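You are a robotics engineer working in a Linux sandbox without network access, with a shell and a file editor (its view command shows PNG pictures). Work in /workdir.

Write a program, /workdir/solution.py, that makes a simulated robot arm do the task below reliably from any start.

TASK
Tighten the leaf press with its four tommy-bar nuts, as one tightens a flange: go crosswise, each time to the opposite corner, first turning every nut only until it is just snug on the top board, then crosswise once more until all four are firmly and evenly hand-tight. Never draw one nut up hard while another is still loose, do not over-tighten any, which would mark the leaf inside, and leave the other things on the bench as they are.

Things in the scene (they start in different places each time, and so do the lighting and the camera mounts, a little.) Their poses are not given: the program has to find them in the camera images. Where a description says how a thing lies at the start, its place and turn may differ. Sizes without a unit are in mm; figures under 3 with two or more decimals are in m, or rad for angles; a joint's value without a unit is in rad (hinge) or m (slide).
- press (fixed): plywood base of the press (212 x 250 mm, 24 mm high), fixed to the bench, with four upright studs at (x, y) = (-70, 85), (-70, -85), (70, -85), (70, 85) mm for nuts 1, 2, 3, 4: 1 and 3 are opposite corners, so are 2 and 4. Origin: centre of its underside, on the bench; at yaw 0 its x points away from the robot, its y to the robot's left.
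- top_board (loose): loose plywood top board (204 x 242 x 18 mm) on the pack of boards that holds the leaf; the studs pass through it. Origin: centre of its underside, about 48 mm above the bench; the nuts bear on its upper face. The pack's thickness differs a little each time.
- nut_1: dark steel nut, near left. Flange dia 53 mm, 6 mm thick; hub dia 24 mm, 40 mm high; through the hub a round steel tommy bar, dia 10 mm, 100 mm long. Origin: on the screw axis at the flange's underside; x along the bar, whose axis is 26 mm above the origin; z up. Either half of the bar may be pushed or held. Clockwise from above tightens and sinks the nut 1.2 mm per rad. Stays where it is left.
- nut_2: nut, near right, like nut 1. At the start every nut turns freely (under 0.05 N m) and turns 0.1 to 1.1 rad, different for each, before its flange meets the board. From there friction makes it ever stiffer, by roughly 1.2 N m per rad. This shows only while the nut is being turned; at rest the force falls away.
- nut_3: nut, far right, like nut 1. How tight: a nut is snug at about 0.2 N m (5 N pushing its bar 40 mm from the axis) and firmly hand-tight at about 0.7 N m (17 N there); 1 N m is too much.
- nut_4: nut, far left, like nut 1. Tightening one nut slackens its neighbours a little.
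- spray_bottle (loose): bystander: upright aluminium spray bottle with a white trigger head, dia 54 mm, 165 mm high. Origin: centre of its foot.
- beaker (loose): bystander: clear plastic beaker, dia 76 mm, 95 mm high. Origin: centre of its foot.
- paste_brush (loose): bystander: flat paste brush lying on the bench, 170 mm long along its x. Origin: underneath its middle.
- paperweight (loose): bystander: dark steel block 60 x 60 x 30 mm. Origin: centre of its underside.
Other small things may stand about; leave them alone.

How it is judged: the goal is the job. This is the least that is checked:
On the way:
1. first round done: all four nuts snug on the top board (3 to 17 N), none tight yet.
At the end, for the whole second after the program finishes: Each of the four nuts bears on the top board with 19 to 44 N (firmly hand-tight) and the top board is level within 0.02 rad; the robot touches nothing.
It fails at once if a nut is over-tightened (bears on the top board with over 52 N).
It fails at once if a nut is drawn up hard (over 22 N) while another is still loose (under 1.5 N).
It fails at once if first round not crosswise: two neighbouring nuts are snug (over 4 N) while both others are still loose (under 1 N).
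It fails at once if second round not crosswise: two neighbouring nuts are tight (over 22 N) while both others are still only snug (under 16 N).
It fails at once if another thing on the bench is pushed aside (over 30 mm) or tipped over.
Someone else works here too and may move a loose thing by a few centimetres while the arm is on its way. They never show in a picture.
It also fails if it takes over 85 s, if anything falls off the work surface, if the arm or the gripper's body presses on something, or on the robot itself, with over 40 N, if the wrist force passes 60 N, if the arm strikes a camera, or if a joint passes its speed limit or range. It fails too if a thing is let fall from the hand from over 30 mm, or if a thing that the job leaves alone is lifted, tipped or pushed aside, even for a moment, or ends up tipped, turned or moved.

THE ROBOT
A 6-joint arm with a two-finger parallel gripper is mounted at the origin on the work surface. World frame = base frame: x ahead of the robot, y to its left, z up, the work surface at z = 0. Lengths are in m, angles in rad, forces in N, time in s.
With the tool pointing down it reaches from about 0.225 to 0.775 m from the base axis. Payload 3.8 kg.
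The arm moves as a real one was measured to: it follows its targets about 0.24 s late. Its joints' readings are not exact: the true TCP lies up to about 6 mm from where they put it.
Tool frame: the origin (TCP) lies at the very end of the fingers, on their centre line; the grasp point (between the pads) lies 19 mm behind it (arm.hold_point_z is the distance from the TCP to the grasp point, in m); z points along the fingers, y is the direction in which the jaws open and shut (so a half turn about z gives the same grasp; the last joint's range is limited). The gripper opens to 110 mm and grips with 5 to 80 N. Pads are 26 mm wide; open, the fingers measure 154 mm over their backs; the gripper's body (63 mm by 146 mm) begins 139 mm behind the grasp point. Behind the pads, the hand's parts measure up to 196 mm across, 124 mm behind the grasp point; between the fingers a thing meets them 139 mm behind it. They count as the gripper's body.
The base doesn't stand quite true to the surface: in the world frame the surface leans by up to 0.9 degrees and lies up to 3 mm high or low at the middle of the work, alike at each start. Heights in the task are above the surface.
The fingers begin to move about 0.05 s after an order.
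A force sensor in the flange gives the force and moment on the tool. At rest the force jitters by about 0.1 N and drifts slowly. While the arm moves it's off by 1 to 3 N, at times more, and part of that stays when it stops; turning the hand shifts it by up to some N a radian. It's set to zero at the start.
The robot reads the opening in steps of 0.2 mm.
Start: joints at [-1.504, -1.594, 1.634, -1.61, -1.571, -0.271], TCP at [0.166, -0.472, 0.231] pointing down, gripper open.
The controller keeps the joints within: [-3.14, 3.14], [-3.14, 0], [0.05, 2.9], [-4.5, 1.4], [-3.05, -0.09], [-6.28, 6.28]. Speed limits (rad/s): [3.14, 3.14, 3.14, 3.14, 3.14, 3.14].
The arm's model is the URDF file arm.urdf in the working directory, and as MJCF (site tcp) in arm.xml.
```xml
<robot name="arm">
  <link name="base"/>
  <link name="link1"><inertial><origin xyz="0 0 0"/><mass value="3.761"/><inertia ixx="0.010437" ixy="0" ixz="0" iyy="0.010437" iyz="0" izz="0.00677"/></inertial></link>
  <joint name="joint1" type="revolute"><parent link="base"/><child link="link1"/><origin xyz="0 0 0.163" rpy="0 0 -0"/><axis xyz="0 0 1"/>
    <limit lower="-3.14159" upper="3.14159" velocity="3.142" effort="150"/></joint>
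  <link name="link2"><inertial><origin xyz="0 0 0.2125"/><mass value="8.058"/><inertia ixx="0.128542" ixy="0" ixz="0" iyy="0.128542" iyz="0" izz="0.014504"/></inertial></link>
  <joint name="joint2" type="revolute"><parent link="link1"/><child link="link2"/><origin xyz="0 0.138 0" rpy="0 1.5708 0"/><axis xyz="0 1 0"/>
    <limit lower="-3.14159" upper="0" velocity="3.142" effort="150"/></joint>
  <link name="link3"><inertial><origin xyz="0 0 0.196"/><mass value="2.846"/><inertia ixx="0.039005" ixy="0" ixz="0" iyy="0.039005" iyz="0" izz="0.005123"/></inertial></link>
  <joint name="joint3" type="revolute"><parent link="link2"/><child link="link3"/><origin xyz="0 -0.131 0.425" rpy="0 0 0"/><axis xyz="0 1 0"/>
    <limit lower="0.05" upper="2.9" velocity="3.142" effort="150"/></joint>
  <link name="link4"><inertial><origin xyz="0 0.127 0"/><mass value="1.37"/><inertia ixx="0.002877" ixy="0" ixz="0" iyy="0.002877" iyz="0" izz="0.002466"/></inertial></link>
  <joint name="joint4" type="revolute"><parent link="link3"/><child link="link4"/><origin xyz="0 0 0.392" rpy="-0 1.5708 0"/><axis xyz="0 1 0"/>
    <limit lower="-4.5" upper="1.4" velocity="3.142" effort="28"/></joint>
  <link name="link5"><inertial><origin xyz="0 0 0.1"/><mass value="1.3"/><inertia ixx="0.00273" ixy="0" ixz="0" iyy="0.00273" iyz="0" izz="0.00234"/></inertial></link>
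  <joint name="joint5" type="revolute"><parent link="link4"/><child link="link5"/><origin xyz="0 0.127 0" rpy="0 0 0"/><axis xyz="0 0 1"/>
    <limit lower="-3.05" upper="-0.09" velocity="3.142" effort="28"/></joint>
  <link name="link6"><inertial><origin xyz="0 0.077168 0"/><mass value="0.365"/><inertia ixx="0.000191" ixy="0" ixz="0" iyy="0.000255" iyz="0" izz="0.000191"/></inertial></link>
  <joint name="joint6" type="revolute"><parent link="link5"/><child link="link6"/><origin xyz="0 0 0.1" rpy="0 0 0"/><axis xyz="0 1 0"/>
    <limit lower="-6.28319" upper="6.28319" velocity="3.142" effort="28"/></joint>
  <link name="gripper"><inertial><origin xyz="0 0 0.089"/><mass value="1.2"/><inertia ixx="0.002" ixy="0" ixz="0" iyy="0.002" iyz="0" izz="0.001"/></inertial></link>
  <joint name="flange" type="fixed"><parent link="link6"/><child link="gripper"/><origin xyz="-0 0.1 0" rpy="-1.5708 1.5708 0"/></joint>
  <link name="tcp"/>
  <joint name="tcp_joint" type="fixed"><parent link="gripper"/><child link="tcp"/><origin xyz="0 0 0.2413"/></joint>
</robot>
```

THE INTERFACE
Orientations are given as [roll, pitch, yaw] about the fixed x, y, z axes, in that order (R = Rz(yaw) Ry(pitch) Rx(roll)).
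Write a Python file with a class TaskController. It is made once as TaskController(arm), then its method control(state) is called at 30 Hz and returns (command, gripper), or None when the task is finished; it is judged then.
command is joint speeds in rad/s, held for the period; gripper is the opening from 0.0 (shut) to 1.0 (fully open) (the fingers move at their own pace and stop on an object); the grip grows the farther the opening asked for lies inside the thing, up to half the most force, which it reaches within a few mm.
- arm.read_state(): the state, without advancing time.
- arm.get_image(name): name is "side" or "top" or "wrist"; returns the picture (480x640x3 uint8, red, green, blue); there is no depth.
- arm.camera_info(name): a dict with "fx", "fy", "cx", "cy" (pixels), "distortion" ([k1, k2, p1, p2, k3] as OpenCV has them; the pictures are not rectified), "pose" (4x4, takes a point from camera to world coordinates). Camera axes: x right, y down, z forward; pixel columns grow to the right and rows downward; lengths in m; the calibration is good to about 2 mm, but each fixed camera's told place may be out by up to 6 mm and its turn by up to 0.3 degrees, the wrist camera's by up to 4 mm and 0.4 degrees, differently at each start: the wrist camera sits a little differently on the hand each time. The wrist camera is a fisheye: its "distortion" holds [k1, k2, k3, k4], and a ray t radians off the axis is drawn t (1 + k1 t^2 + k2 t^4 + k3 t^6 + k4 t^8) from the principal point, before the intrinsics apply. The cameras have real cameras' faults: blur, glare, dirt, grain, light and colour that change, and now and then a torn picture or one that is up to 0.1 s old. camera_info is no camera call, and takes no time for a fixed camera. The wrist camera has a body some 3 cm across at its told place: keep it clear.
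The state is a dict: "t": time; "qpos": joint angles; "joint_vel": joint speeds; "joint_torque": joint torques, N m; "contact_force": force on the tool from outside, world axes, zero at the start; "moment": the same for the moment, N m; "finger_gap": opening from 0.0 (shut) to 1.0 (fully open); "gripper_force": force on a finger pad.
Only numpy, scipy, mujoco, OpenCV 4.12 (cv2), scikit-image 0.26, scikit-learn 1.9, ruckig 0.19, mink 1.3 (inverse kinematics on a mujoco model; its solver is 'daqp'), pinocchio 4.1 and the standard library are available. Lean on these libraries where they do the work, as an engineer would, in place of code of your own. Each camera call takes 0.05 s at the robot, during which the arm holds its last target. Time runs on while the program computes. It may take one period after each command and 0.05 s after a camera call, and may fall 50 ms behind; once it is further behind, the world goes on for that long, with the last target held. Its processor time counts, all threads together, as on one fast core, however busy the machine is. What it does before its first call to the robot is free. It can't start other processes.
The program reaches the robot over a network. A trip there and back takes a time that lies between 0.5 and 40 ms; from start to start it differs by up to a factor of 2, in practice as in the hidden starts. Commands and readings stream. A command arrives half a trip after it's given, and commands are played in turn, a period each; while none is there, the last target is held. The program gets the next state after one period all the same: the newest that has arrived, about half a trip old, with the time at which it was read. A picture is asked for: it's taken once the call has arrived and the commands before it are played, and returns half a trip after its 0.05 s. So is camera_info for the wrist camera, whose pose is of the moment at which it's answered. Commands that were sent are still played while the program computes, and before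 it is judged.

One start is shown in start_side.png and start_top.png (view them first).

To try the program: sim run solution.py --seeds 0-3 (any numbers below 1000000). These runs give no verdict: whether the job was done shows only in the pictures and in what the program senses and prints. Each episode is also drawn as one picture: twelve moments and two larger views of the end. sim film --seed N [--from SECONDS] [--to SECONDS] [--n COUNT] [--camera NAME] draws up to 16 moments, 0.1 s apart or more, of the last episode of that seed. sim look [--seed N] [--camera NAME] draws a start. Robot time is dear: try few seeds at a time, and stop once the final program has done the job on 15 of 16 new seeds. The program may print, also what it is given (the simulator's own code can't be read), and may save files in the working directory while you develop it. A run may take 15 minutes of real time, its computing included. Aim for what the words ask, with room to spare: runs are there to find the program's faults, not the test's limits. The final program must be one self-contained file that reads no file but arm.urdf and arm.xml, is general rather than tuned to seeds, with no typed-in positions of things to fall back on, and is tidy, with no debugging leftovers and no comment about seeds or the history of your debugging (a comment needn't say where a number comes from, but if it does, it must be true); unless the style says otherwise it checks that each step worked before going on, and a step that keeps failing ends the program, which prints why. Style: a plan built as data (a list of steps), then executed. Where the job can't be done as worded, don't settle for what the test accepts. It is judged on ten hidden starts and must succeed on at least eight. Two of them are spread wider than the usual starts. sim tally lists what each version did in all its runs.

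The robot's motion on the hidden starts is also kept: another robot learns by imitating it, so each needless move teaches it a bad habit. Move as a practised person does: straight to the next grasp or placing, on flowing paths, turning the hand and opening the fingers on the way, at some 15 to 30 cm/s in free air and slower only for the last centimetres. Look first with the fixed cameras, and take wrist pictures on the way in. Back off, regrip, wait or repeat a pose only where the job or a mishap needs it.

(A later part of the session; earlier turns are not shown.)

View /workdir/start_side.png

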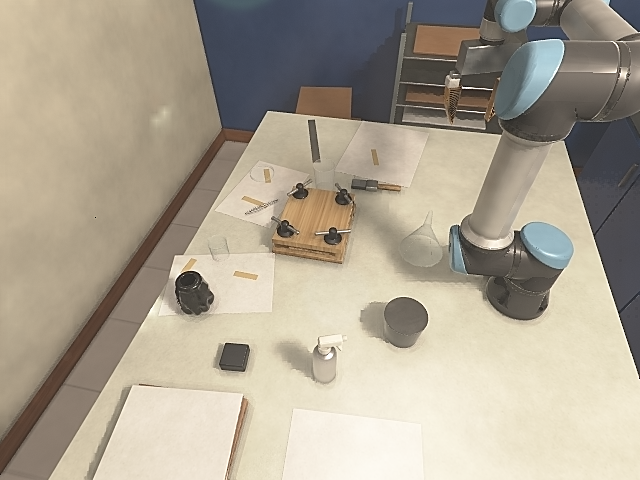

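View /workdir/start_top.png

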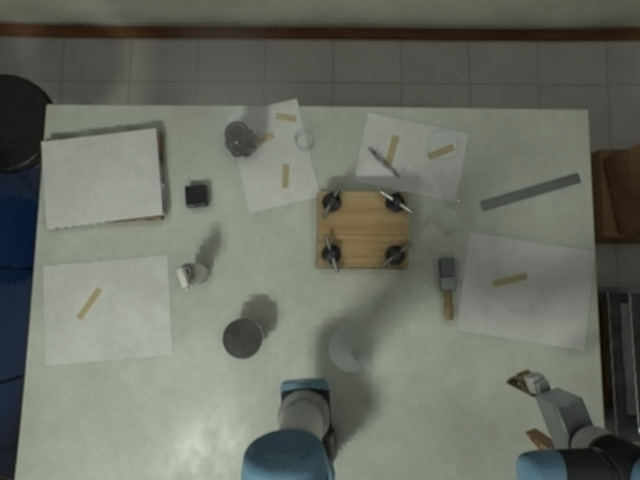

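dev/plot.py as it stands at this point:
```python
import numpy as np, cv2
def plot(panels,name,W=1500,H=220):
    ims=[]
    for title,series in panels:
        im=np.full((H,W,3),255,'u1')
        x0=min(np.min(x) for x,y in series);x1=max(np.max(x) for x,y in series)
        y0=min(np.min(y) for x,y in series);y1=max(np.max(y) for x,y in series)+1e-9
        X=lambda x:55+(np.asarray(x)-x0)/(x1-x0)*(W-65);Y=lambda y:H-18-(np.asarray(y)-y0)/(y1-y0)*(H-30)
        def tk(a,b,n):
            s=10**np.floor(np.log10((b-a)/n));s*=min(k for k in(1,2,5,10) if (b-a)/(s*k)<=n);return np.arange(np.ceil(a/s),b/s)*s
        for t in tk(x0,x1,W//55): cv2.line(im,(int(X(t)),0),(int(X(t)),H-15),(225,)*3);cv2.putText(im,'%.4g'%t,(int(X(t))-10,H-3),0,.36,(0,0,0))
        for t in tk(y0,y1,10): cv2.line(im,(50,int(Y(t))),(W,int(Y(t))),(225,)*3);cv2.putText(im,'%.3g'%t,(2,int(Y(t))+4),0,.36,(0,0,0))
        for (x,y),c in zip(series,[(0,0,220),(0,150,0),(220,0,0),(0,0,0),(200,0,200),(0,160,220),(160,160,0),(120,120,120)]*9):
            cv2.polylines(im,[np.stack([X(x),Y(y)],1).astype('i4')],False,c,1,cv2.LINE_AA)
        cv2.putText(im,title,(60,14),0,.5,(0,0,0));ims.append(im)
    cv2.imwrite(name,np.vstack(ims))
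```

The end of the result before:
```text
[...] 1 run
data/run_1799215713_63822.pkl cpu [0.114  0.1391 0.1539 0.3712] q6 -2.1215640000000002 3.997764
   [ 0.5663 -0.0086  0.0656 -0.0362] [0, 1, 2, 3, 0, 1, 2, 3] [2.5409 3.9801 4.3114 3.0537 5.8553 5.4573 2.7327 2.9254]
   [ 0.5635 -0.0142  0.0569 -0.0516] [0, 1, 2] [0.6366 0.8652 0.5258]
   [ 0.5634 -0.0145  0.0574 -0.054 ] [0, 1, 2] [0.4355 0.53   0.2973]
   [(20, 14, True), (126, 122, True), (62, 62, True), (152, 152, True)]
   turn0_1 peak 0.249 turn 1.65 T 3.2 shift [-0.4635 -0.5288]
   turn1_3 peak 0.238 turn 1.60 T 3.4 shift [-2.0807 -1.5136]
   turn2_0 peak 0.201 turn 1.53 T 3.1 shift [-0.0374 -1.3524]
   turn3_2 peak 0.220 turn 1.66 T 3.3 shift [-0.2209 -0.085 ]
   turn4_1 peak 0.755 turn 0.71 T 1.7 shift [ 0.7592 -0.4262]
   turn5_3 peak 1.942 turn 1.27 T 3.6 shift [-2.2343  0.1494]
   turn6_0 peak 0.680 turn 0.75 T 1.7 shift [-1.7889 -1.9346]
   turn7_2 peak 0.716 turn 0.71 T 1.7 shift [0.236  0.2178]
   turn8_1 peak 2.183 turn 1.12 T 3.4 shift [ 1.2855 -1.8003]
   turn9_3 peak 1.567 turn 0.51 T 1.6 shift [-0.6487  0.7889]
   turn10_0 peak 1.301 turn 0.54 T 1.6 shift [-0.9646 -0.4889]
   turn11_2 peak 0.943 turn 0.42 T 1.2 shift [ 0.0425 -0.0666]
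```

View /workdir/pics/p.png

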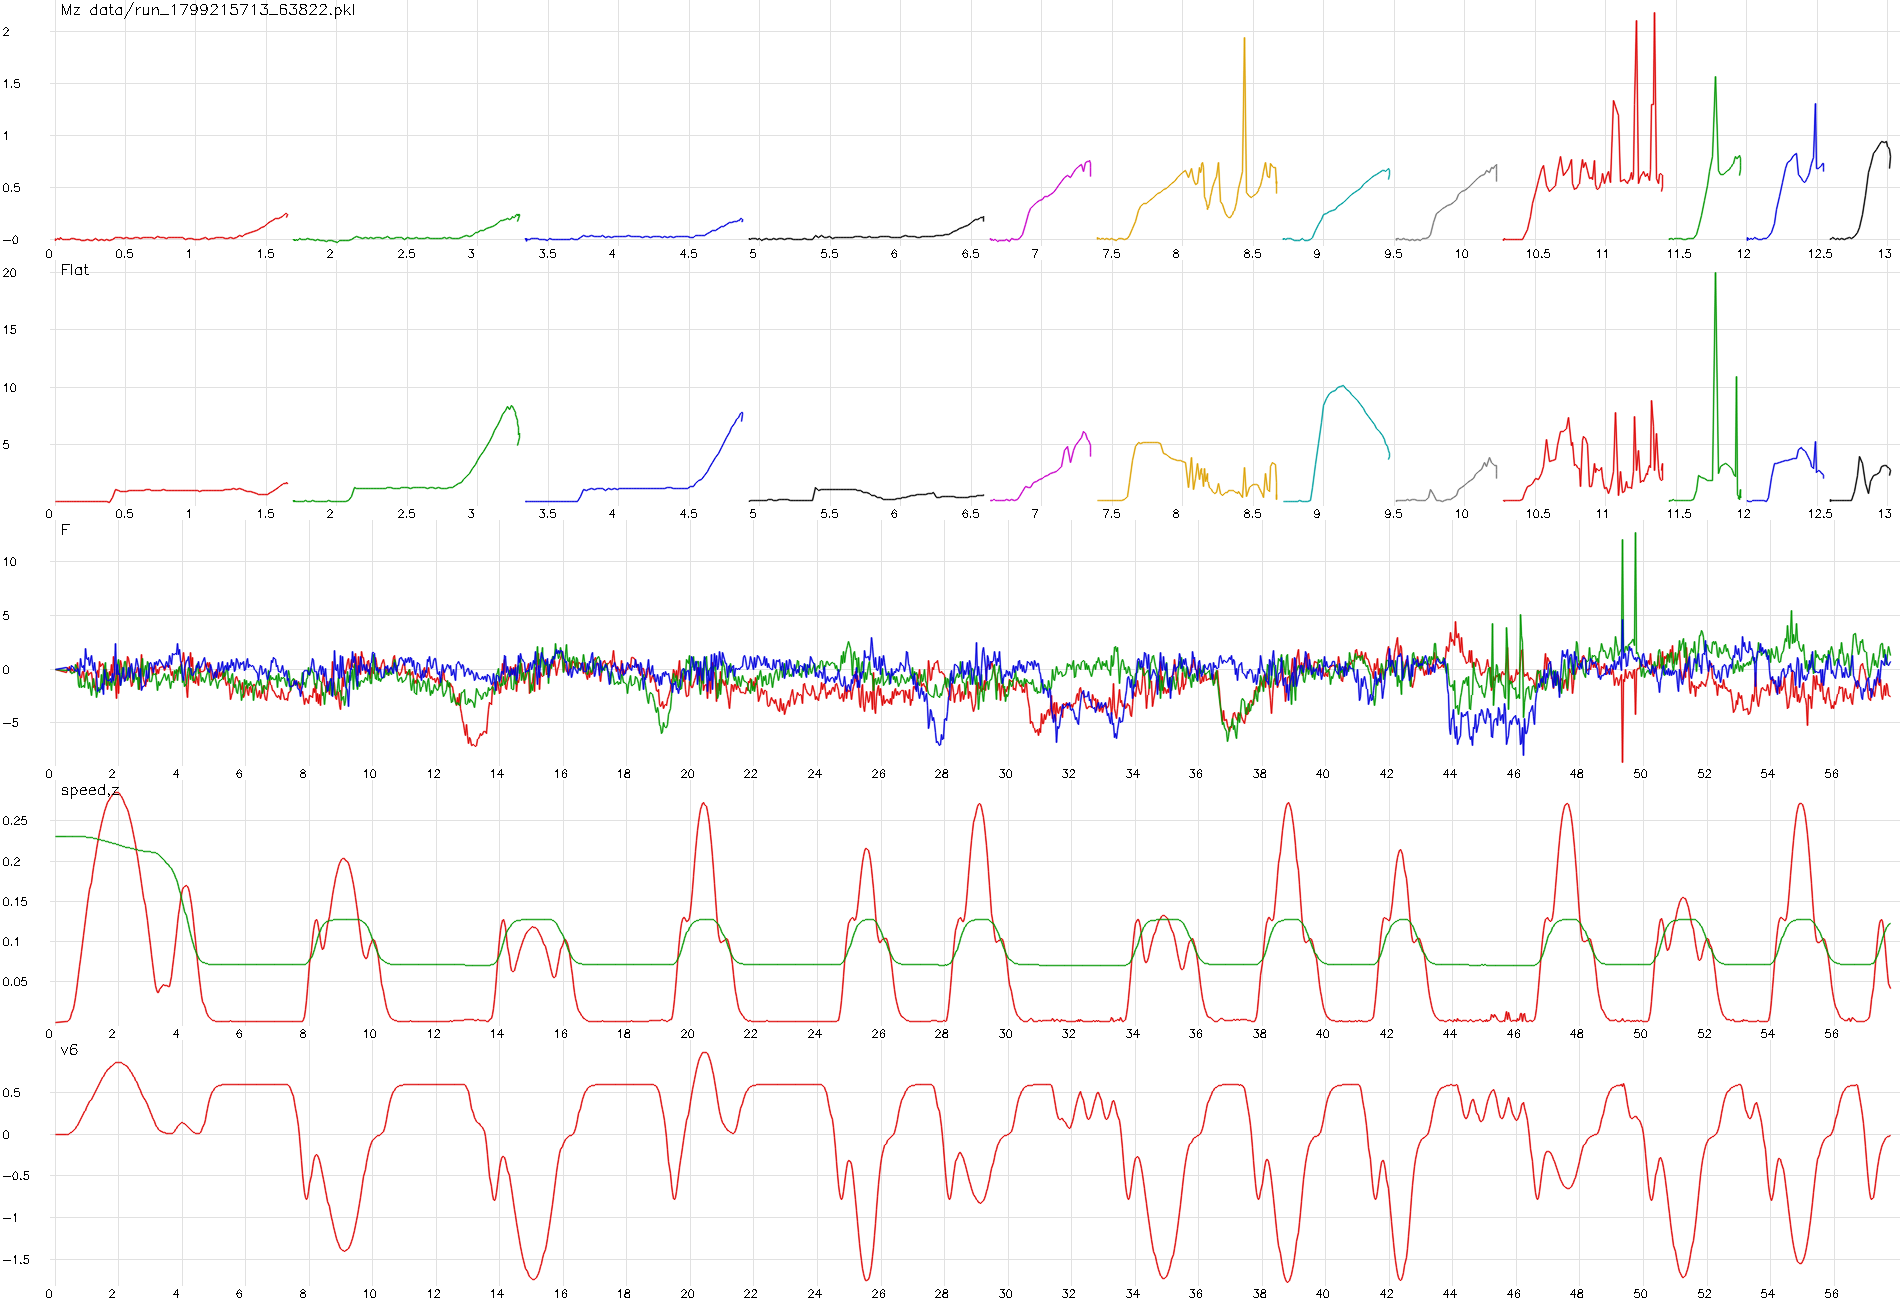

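```bash
cd /workdir; cat > dev/a4.py <<'E'
import sys; sys.path.insert(0,'dev')
from plot import *; import pickle
d=pickle.load(open(sys.argv[1],'rb'));log=[l for l in d['log'] if float(sys.argv[2])<l['t']<float(sys.argv[3])]
g=lambda k:np.array([l[k] for l in log]);t=g('t')
plot([('Mz',[(t,g('moment')[:,2])]),('gap',[(t,g('finger_gap')*110)]),('gf',[(t,g('gripper_force'))]),('Fz',[(t,g('contact_force')[:,2])]),('q6',[(t,g('qpos')[:,5])]),('tq6',[(t,g('joint_torque')[:,5])])],'pics/p.png',1600,190)
E
python dev/a4.py $(ls -t data/run* | head -1) 26 34.5; sim film --seed 2 --from 31.2 --to 33.6 --n 4 --camera wrist
```

View /workdir/pics/p.png

View /workdir/pics/part_3_2.png

```text
picture: /workdir/pics/part_3_2.png
```

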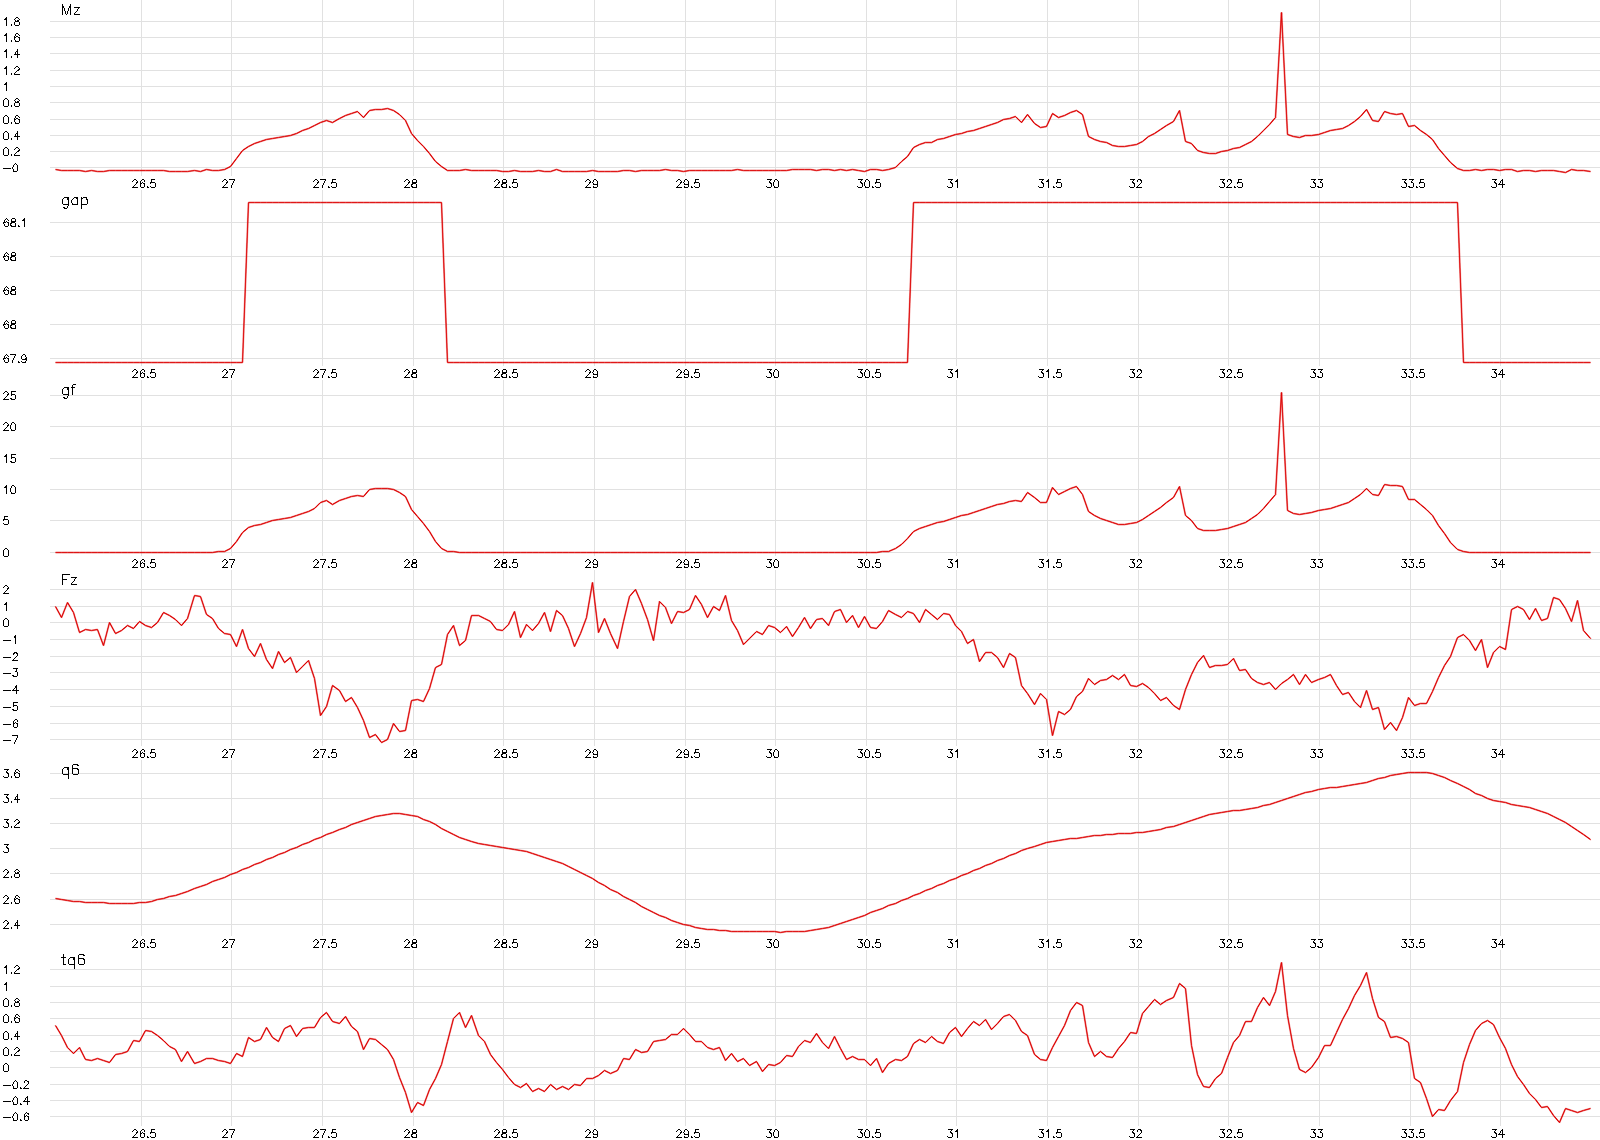

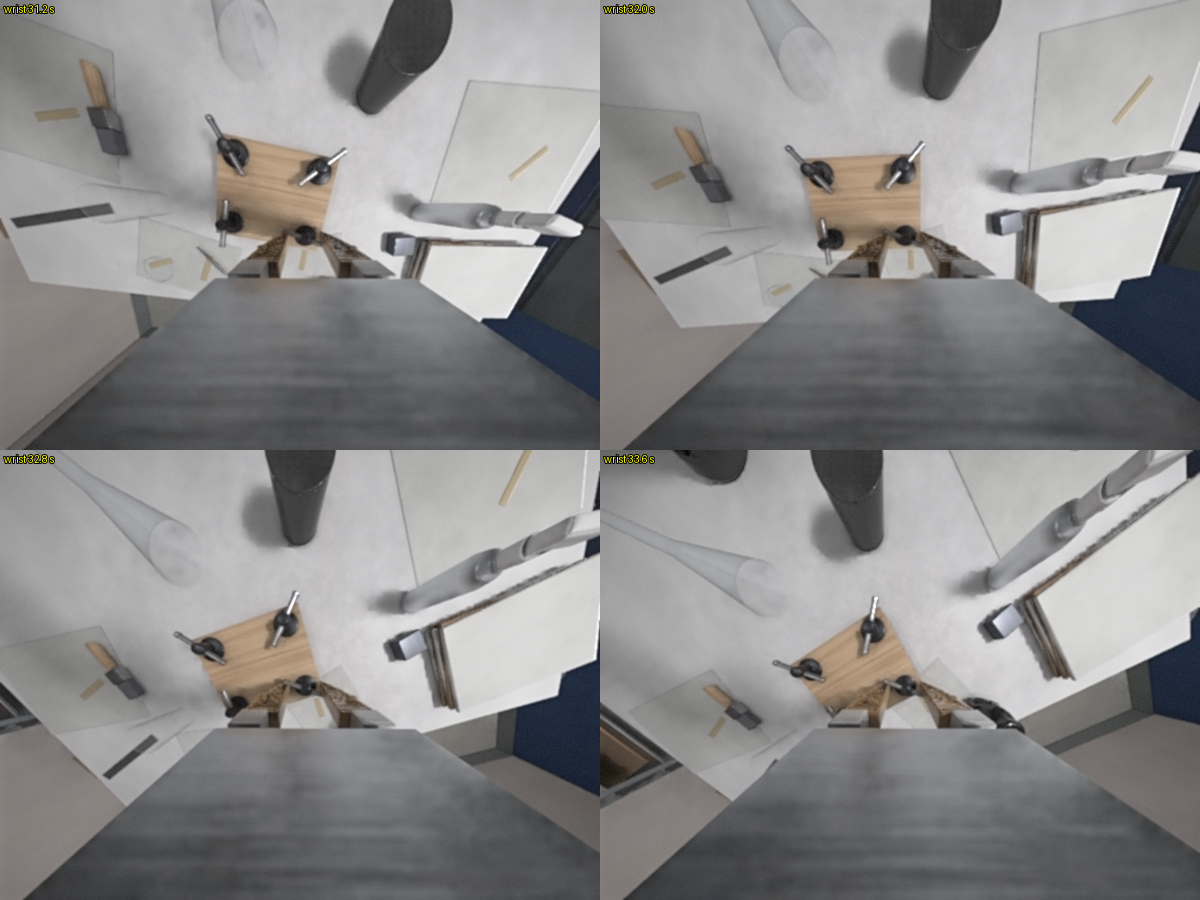

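```bash
cd /workdir; (cat solution.py; echo PROBE=0; cat dev/wrap.py; cat <<'E'
_B2=TaskController
class TaskController(_B2):
    gap=JAW_GAP; pics=[]
    def control(s,st):
        r=super().control(st)
        return r and (r[0],s.gap/FULL_GAP)
    def make_plan(s):
        p=super().make_plan()
        return p[:4]+[Step(s.exp,x.nut,k) for k,x in enumerate(p[:4])]+p[-1:]
    def exp(s,step):
        n,k=step.nut,step.torque; m=s.motion
        g=s.last_grip[n].copy(); c=g[:2].copy(); bar=g[3]-BACK_OFF-0.50
        if k==1: g[2]-=.005; s.gap=.080; g[3]-=.08
        if k==2:
            s.gap=0; a=bar+.6; g[:2]=c+.04*np.array([np.cos(a),np.sin(a)]); g[3]=bar+.4
        if k==3:
            s.gap=.03; g[:2]=c+.035*np.array([np.cos(bar),np.sin(bar)]); g[3]=bar+np.pi/2
        s.last_grip[n]=g
        yield from s.straddle(n)
        for _ in range(10): yield m.advance()
        s.tag='turn%d_%d'%(s.n,n);s.n+=1; s.cs=getattr(s,'cs',[])+[c]
        w=.3
        for i in range(int(1.05/w*30)):
            r=m.pose[:2]-c
            yield m.advance([w*r[1],-w*r[0],-w*.0012*(k>0),-w])
            if k==0 and i in(15,45,70,100): s.pics.append(s.arm.get_image('wrist'))
            if np.linalg.norm(s.state['contact_force'])>35: break
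        for _ in range(30): yield m.advance()
        s.pics.append(s.arm.get_image('wrist'))
        s.tag=''
        for i in range(15):
            r=m.pose[:2]-c; w=-.6
            yield m.advance([w*r[1],-w*r[0],0,-w])
        s.rise_to(TRAVEL_HEIGHT,.6); yield from s.follow()
        s.save(); _p.dump((s.pics,s.cs),open('data/pics.pkl','wb'))
E
) > dev/exp.py; sim run dev/exp.py --seeds 2; cat > dev/a5.py <<'E'
import sys; sys.path.insert(0,'dev')
from plot import *; import pickle
d=pickle.load(open(sys.argv[1],'rb'));log=d['log'];pics,cs=pickle.load(open('data/pics.pkl','rb'))
g=lambda k:np.array([l[k] for l in log]);t=g('t');tag=g('tag');M=g('moment');p=g('p');F=g('contact_force')
P=[]
for n,c in zip([n for n in dict.fromkeys(tag) if n][4:],cs):
    k=np.where(tag==n)[0];z=M[k[0]-5:k[0]+3].mean(0);k=np.r_[k,k[-1]+np.arange(1,22)];m=M[k]-z;f=np.c_[-m[:,1],m[:,0]]/.228;r=p[k,:2]-c
    a=-np.unwrap(p[k,3]);a-=a[0]
    P.append((n,[(a,m[:,2]+r[:,0]*f[:,1]-r[:,1]*f[:,0]),(a,F[k,2]/30),(a,g('gripper_force')[k]/30)]))
plot(P,'pics/p.png',1500,280)
ims=[cv2.resize(p[220:300,270:380],None,fx=4.3,fy=4.3,interpolation=cv2.INTER_CUBIC) for p in pics];ims+=[ims[0]*0]*(8-len(ims))
cv2.imwrite('pics/w.png',np.clip(np.vstack([np.hstack(ims[:4]),np.hstack(ims[4:8])])[...,::-1]*1.7,0,255))
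E
python dev/a5.py $(ls -t data/run* | head -1)
```

View /workdir/pics/p.png

View /workdir/pics/w.png

```text
seed 2: ran (56.33 s, 0.12 s of it while the program computed)
  peaks (forces smoothed over 0.04 s; joint_speed as a share of its limit): {'wrist_N': 29.07, 'joint_speed': 0.56}
  printed:
    data/run_1799215968_60584.pkl
    nut 2: 0.21 N m
    nut 4: 0.21 N m
    nut 1: 0.18 N m
    nut 3: 0.18 N m
    All four nuts are hand-tight.
seed 2 drawn, picture: /workdir/pics/film_14_2.png
1 run
[ WARN:0@0.363] global loadsave.cpp:1063 imwrite_ Unsupported depth image for selected encoder is fallbacked to CV_8U.
```

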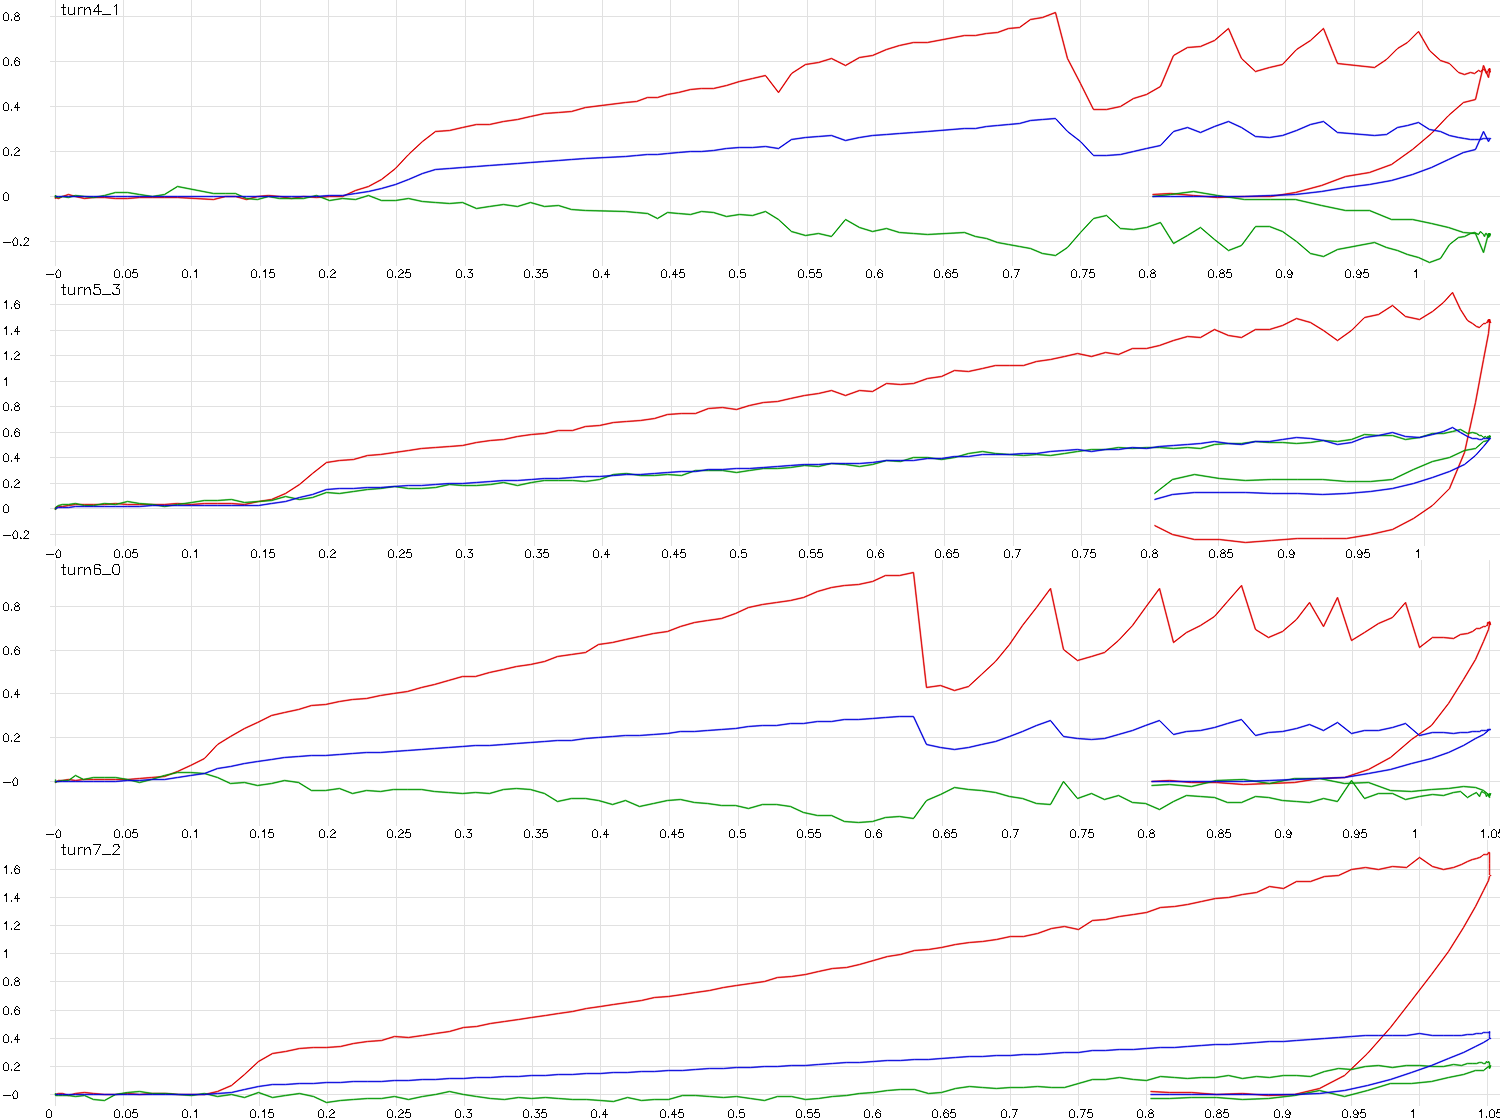

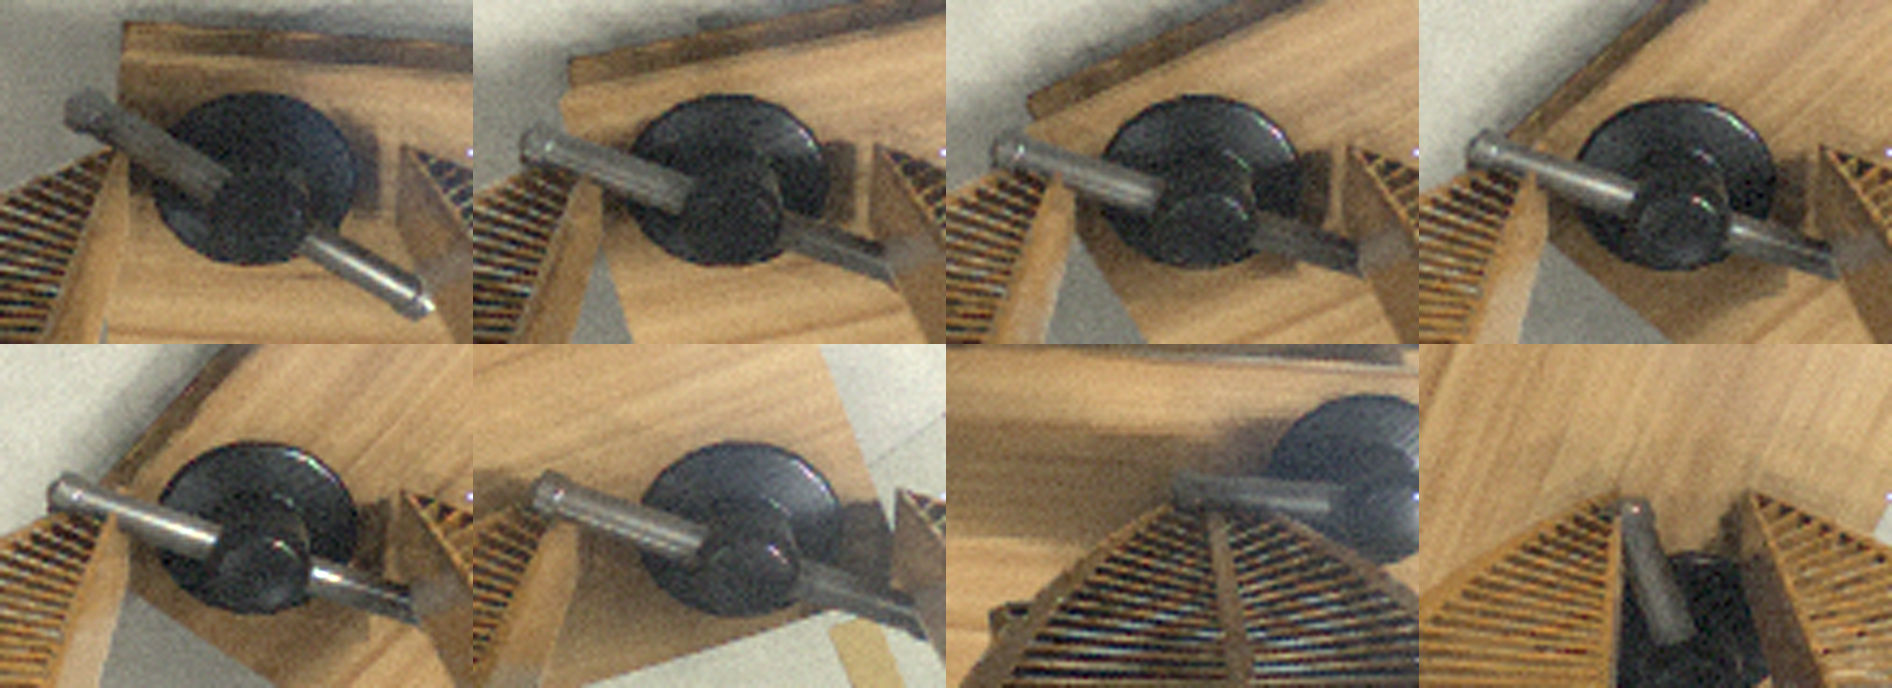

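```bash
cd /workdir; cat > dev/a6.py <<'E'
import sys; sys.path.insert(0,'dev')
import numpy as np,pickle
np.set_printoptions(precision=3,suppress=True,linewidth=170)
d=pickle.load(open(sys.argv[1],'rb'));log=d['log'];pics,cs=pickle.load(open('data/pics.pkl','rb'))
g=lambda k:np.array([l[k] for l in log]);t=g('t');tag=g('tag');M=g('moment');p=g('p');F=g('contact_force')
n='turn7_2';c=cs[3]
k=np.where(tag==n)[0];z=M[k[0]-5:k[0]+3].mean(0);F0=F[k[0]-5:k[0]+3].mean(0)
for i in k[15::6]:
    m=M[i]-z;f=np.r_[-m[1],m[0]]/.228;r=p[i,:2]-c;e=r/np.linalg.norm(r);n_=np.r_[-e[1],e[0]]
    T=m[2]+r[0]*f[1]-r[1]*f[0]
    print('T %.2f Mz %.3f rad %.1f tan %.1f | sensor %.1f %.1f Fz %.1f lever %.1f gf %.1f gap %.1f'%(T,m[2],f@e,f@n_,(F[i]-F0)[:2]@e,(F[i]-F0)[:2]@n_,(F[i]-F0)[2],1000*T/np.linalg.norm(f),log[i]['gripper_force'],log[i]['finger_gap']*110),np.linalg.norm(r).round(4))
E
python dev/a6.py $(ls -t data/run* | head -1)
```

```text
T 0.01 Mz 0.006 rad 0.0 tan 0.0 | sensor -0.2 -0.4 Fz 0.2 lever 219.5 gf 0.0 gap 30.1 0.035
T 0.14 Mz 0.035 rad -1.5 tan 3.0 | sensor -0.9 2.4 Fz -0.7 lever 41.6 gf 1.1 gap 30.1 0.0349
T 0.33 Mz 0.092 rad -3.4 tan 7.0 | sensor -2.9 6.3 Fz -1.6 lever 42.9 gf 2.5 gap 30.1 0.0347
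T 0.41 Mz 0.116 rad -4.2 tan 8.4 | sensor -3.3 7.1 Fz -1.1 lever 43.2 gf 3.0 gap 30.1 0.0346
T 0.51 Mz 0.152 rad -5.0 tan 10.3 | sensor -4.0 7.2 Fz -1.0 lever 44.2 gf 3.7 gap 30.1 0.0345
T 0.59 Mz 0.178 rad -5.8 tan 12.0 | sensor -4.8 9.7 Fz -1.0 lever 44.3 gf 4.3 gap 30.1 0.0343
T 0.69 Mz 0.205 rad -6.5 tan 14.1 | sensor -4.5 9.5 Fz -1.1 lever 44.4 gf 5.0 gap 30.1 0.0343
T 0.77 Mz 0.216 rad -7.2 tan 16.3 | sensor -5.4 11.6 Fz -0.4 lever 43.4 gf 5.7 gap 30.1 0.0341
T 0.87 Mz 0.246 rad -7.8 tan 18.4 | sensor -4.4 13.2 Fz -0.9 lever 43.6 gf 6.5 gap 30.1 0.034
T 0.99 Mz 0.286 rad -8.3 tan 20.9 | sensor -5.8 15.3 Fz 1.1 lever 44.3 gf 7.3 gap 30.1 0.0339
T 1.09 Mz 0.308 rad -8.7 tan 23.1 | sensor -6.4 17.2 Fz 1.5 lever 44.1 gf 8.1 gap 30.1 0.0338
T 1.19 Mz 0.336 rad -9.0 tan 25.4 | sensor -5.9 17.1 Fz 1.5 lever 44.2 gf 9.0 gap 30.3 0.0337
T 1.29 Mz 0.367 rad -9.3 tan 27.5 | sensor -6.5 19.1 Fz 2.9 lever 44.4 gf 9.8 gap 30.3 0.0336
T 1.40 Mz 0.403 rad -9.6 tan 29.8 | sensor -6.3 20.5 Fz 4.0 lever 44.7 gf 10.7 gap 30.3 0.0335
T 1.52 Mz 0.433 rad -10.0 tan 32.5 | sensor -6.7 22.6 Fz 3.9 lever 44.7 gf 11.7 gap 30.3 0.0334
T 1.62 Mz 0.463 rad -10.3 tan 34.7 | sensor -6.8 25.3 Fz 5.8 lever 44.7 gf 12.6 gap 30.3 0.0333
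T 1.63 Mz 0.471 rad -10.8 tan 34.9 | sensor -7.4 25.5 Fz 6.2 lever 44.7 gf 12.6 gap 30.3 0.0333
T 1.70 Mz 0.500 rad -11.1 tan 36.2 | sensor -7.8 25.9 Fz 6.6 lever 45.0 gf 13.1 gap 30.3 0.0332
T 1.72 Mz 0.500 rad -11.2 tan 36.6 | sensor -7.4 26.1 Fz 6.8 lever 44.9 gf 13.3 gap 30.3 0.0332
T 1.72 Mz 0.503 rad -11.2 tan 36.6 | sensor -7.4 26.1 Fz 6.7 lever 44.9 gf 13.3 gap 30.3 0.0332
```

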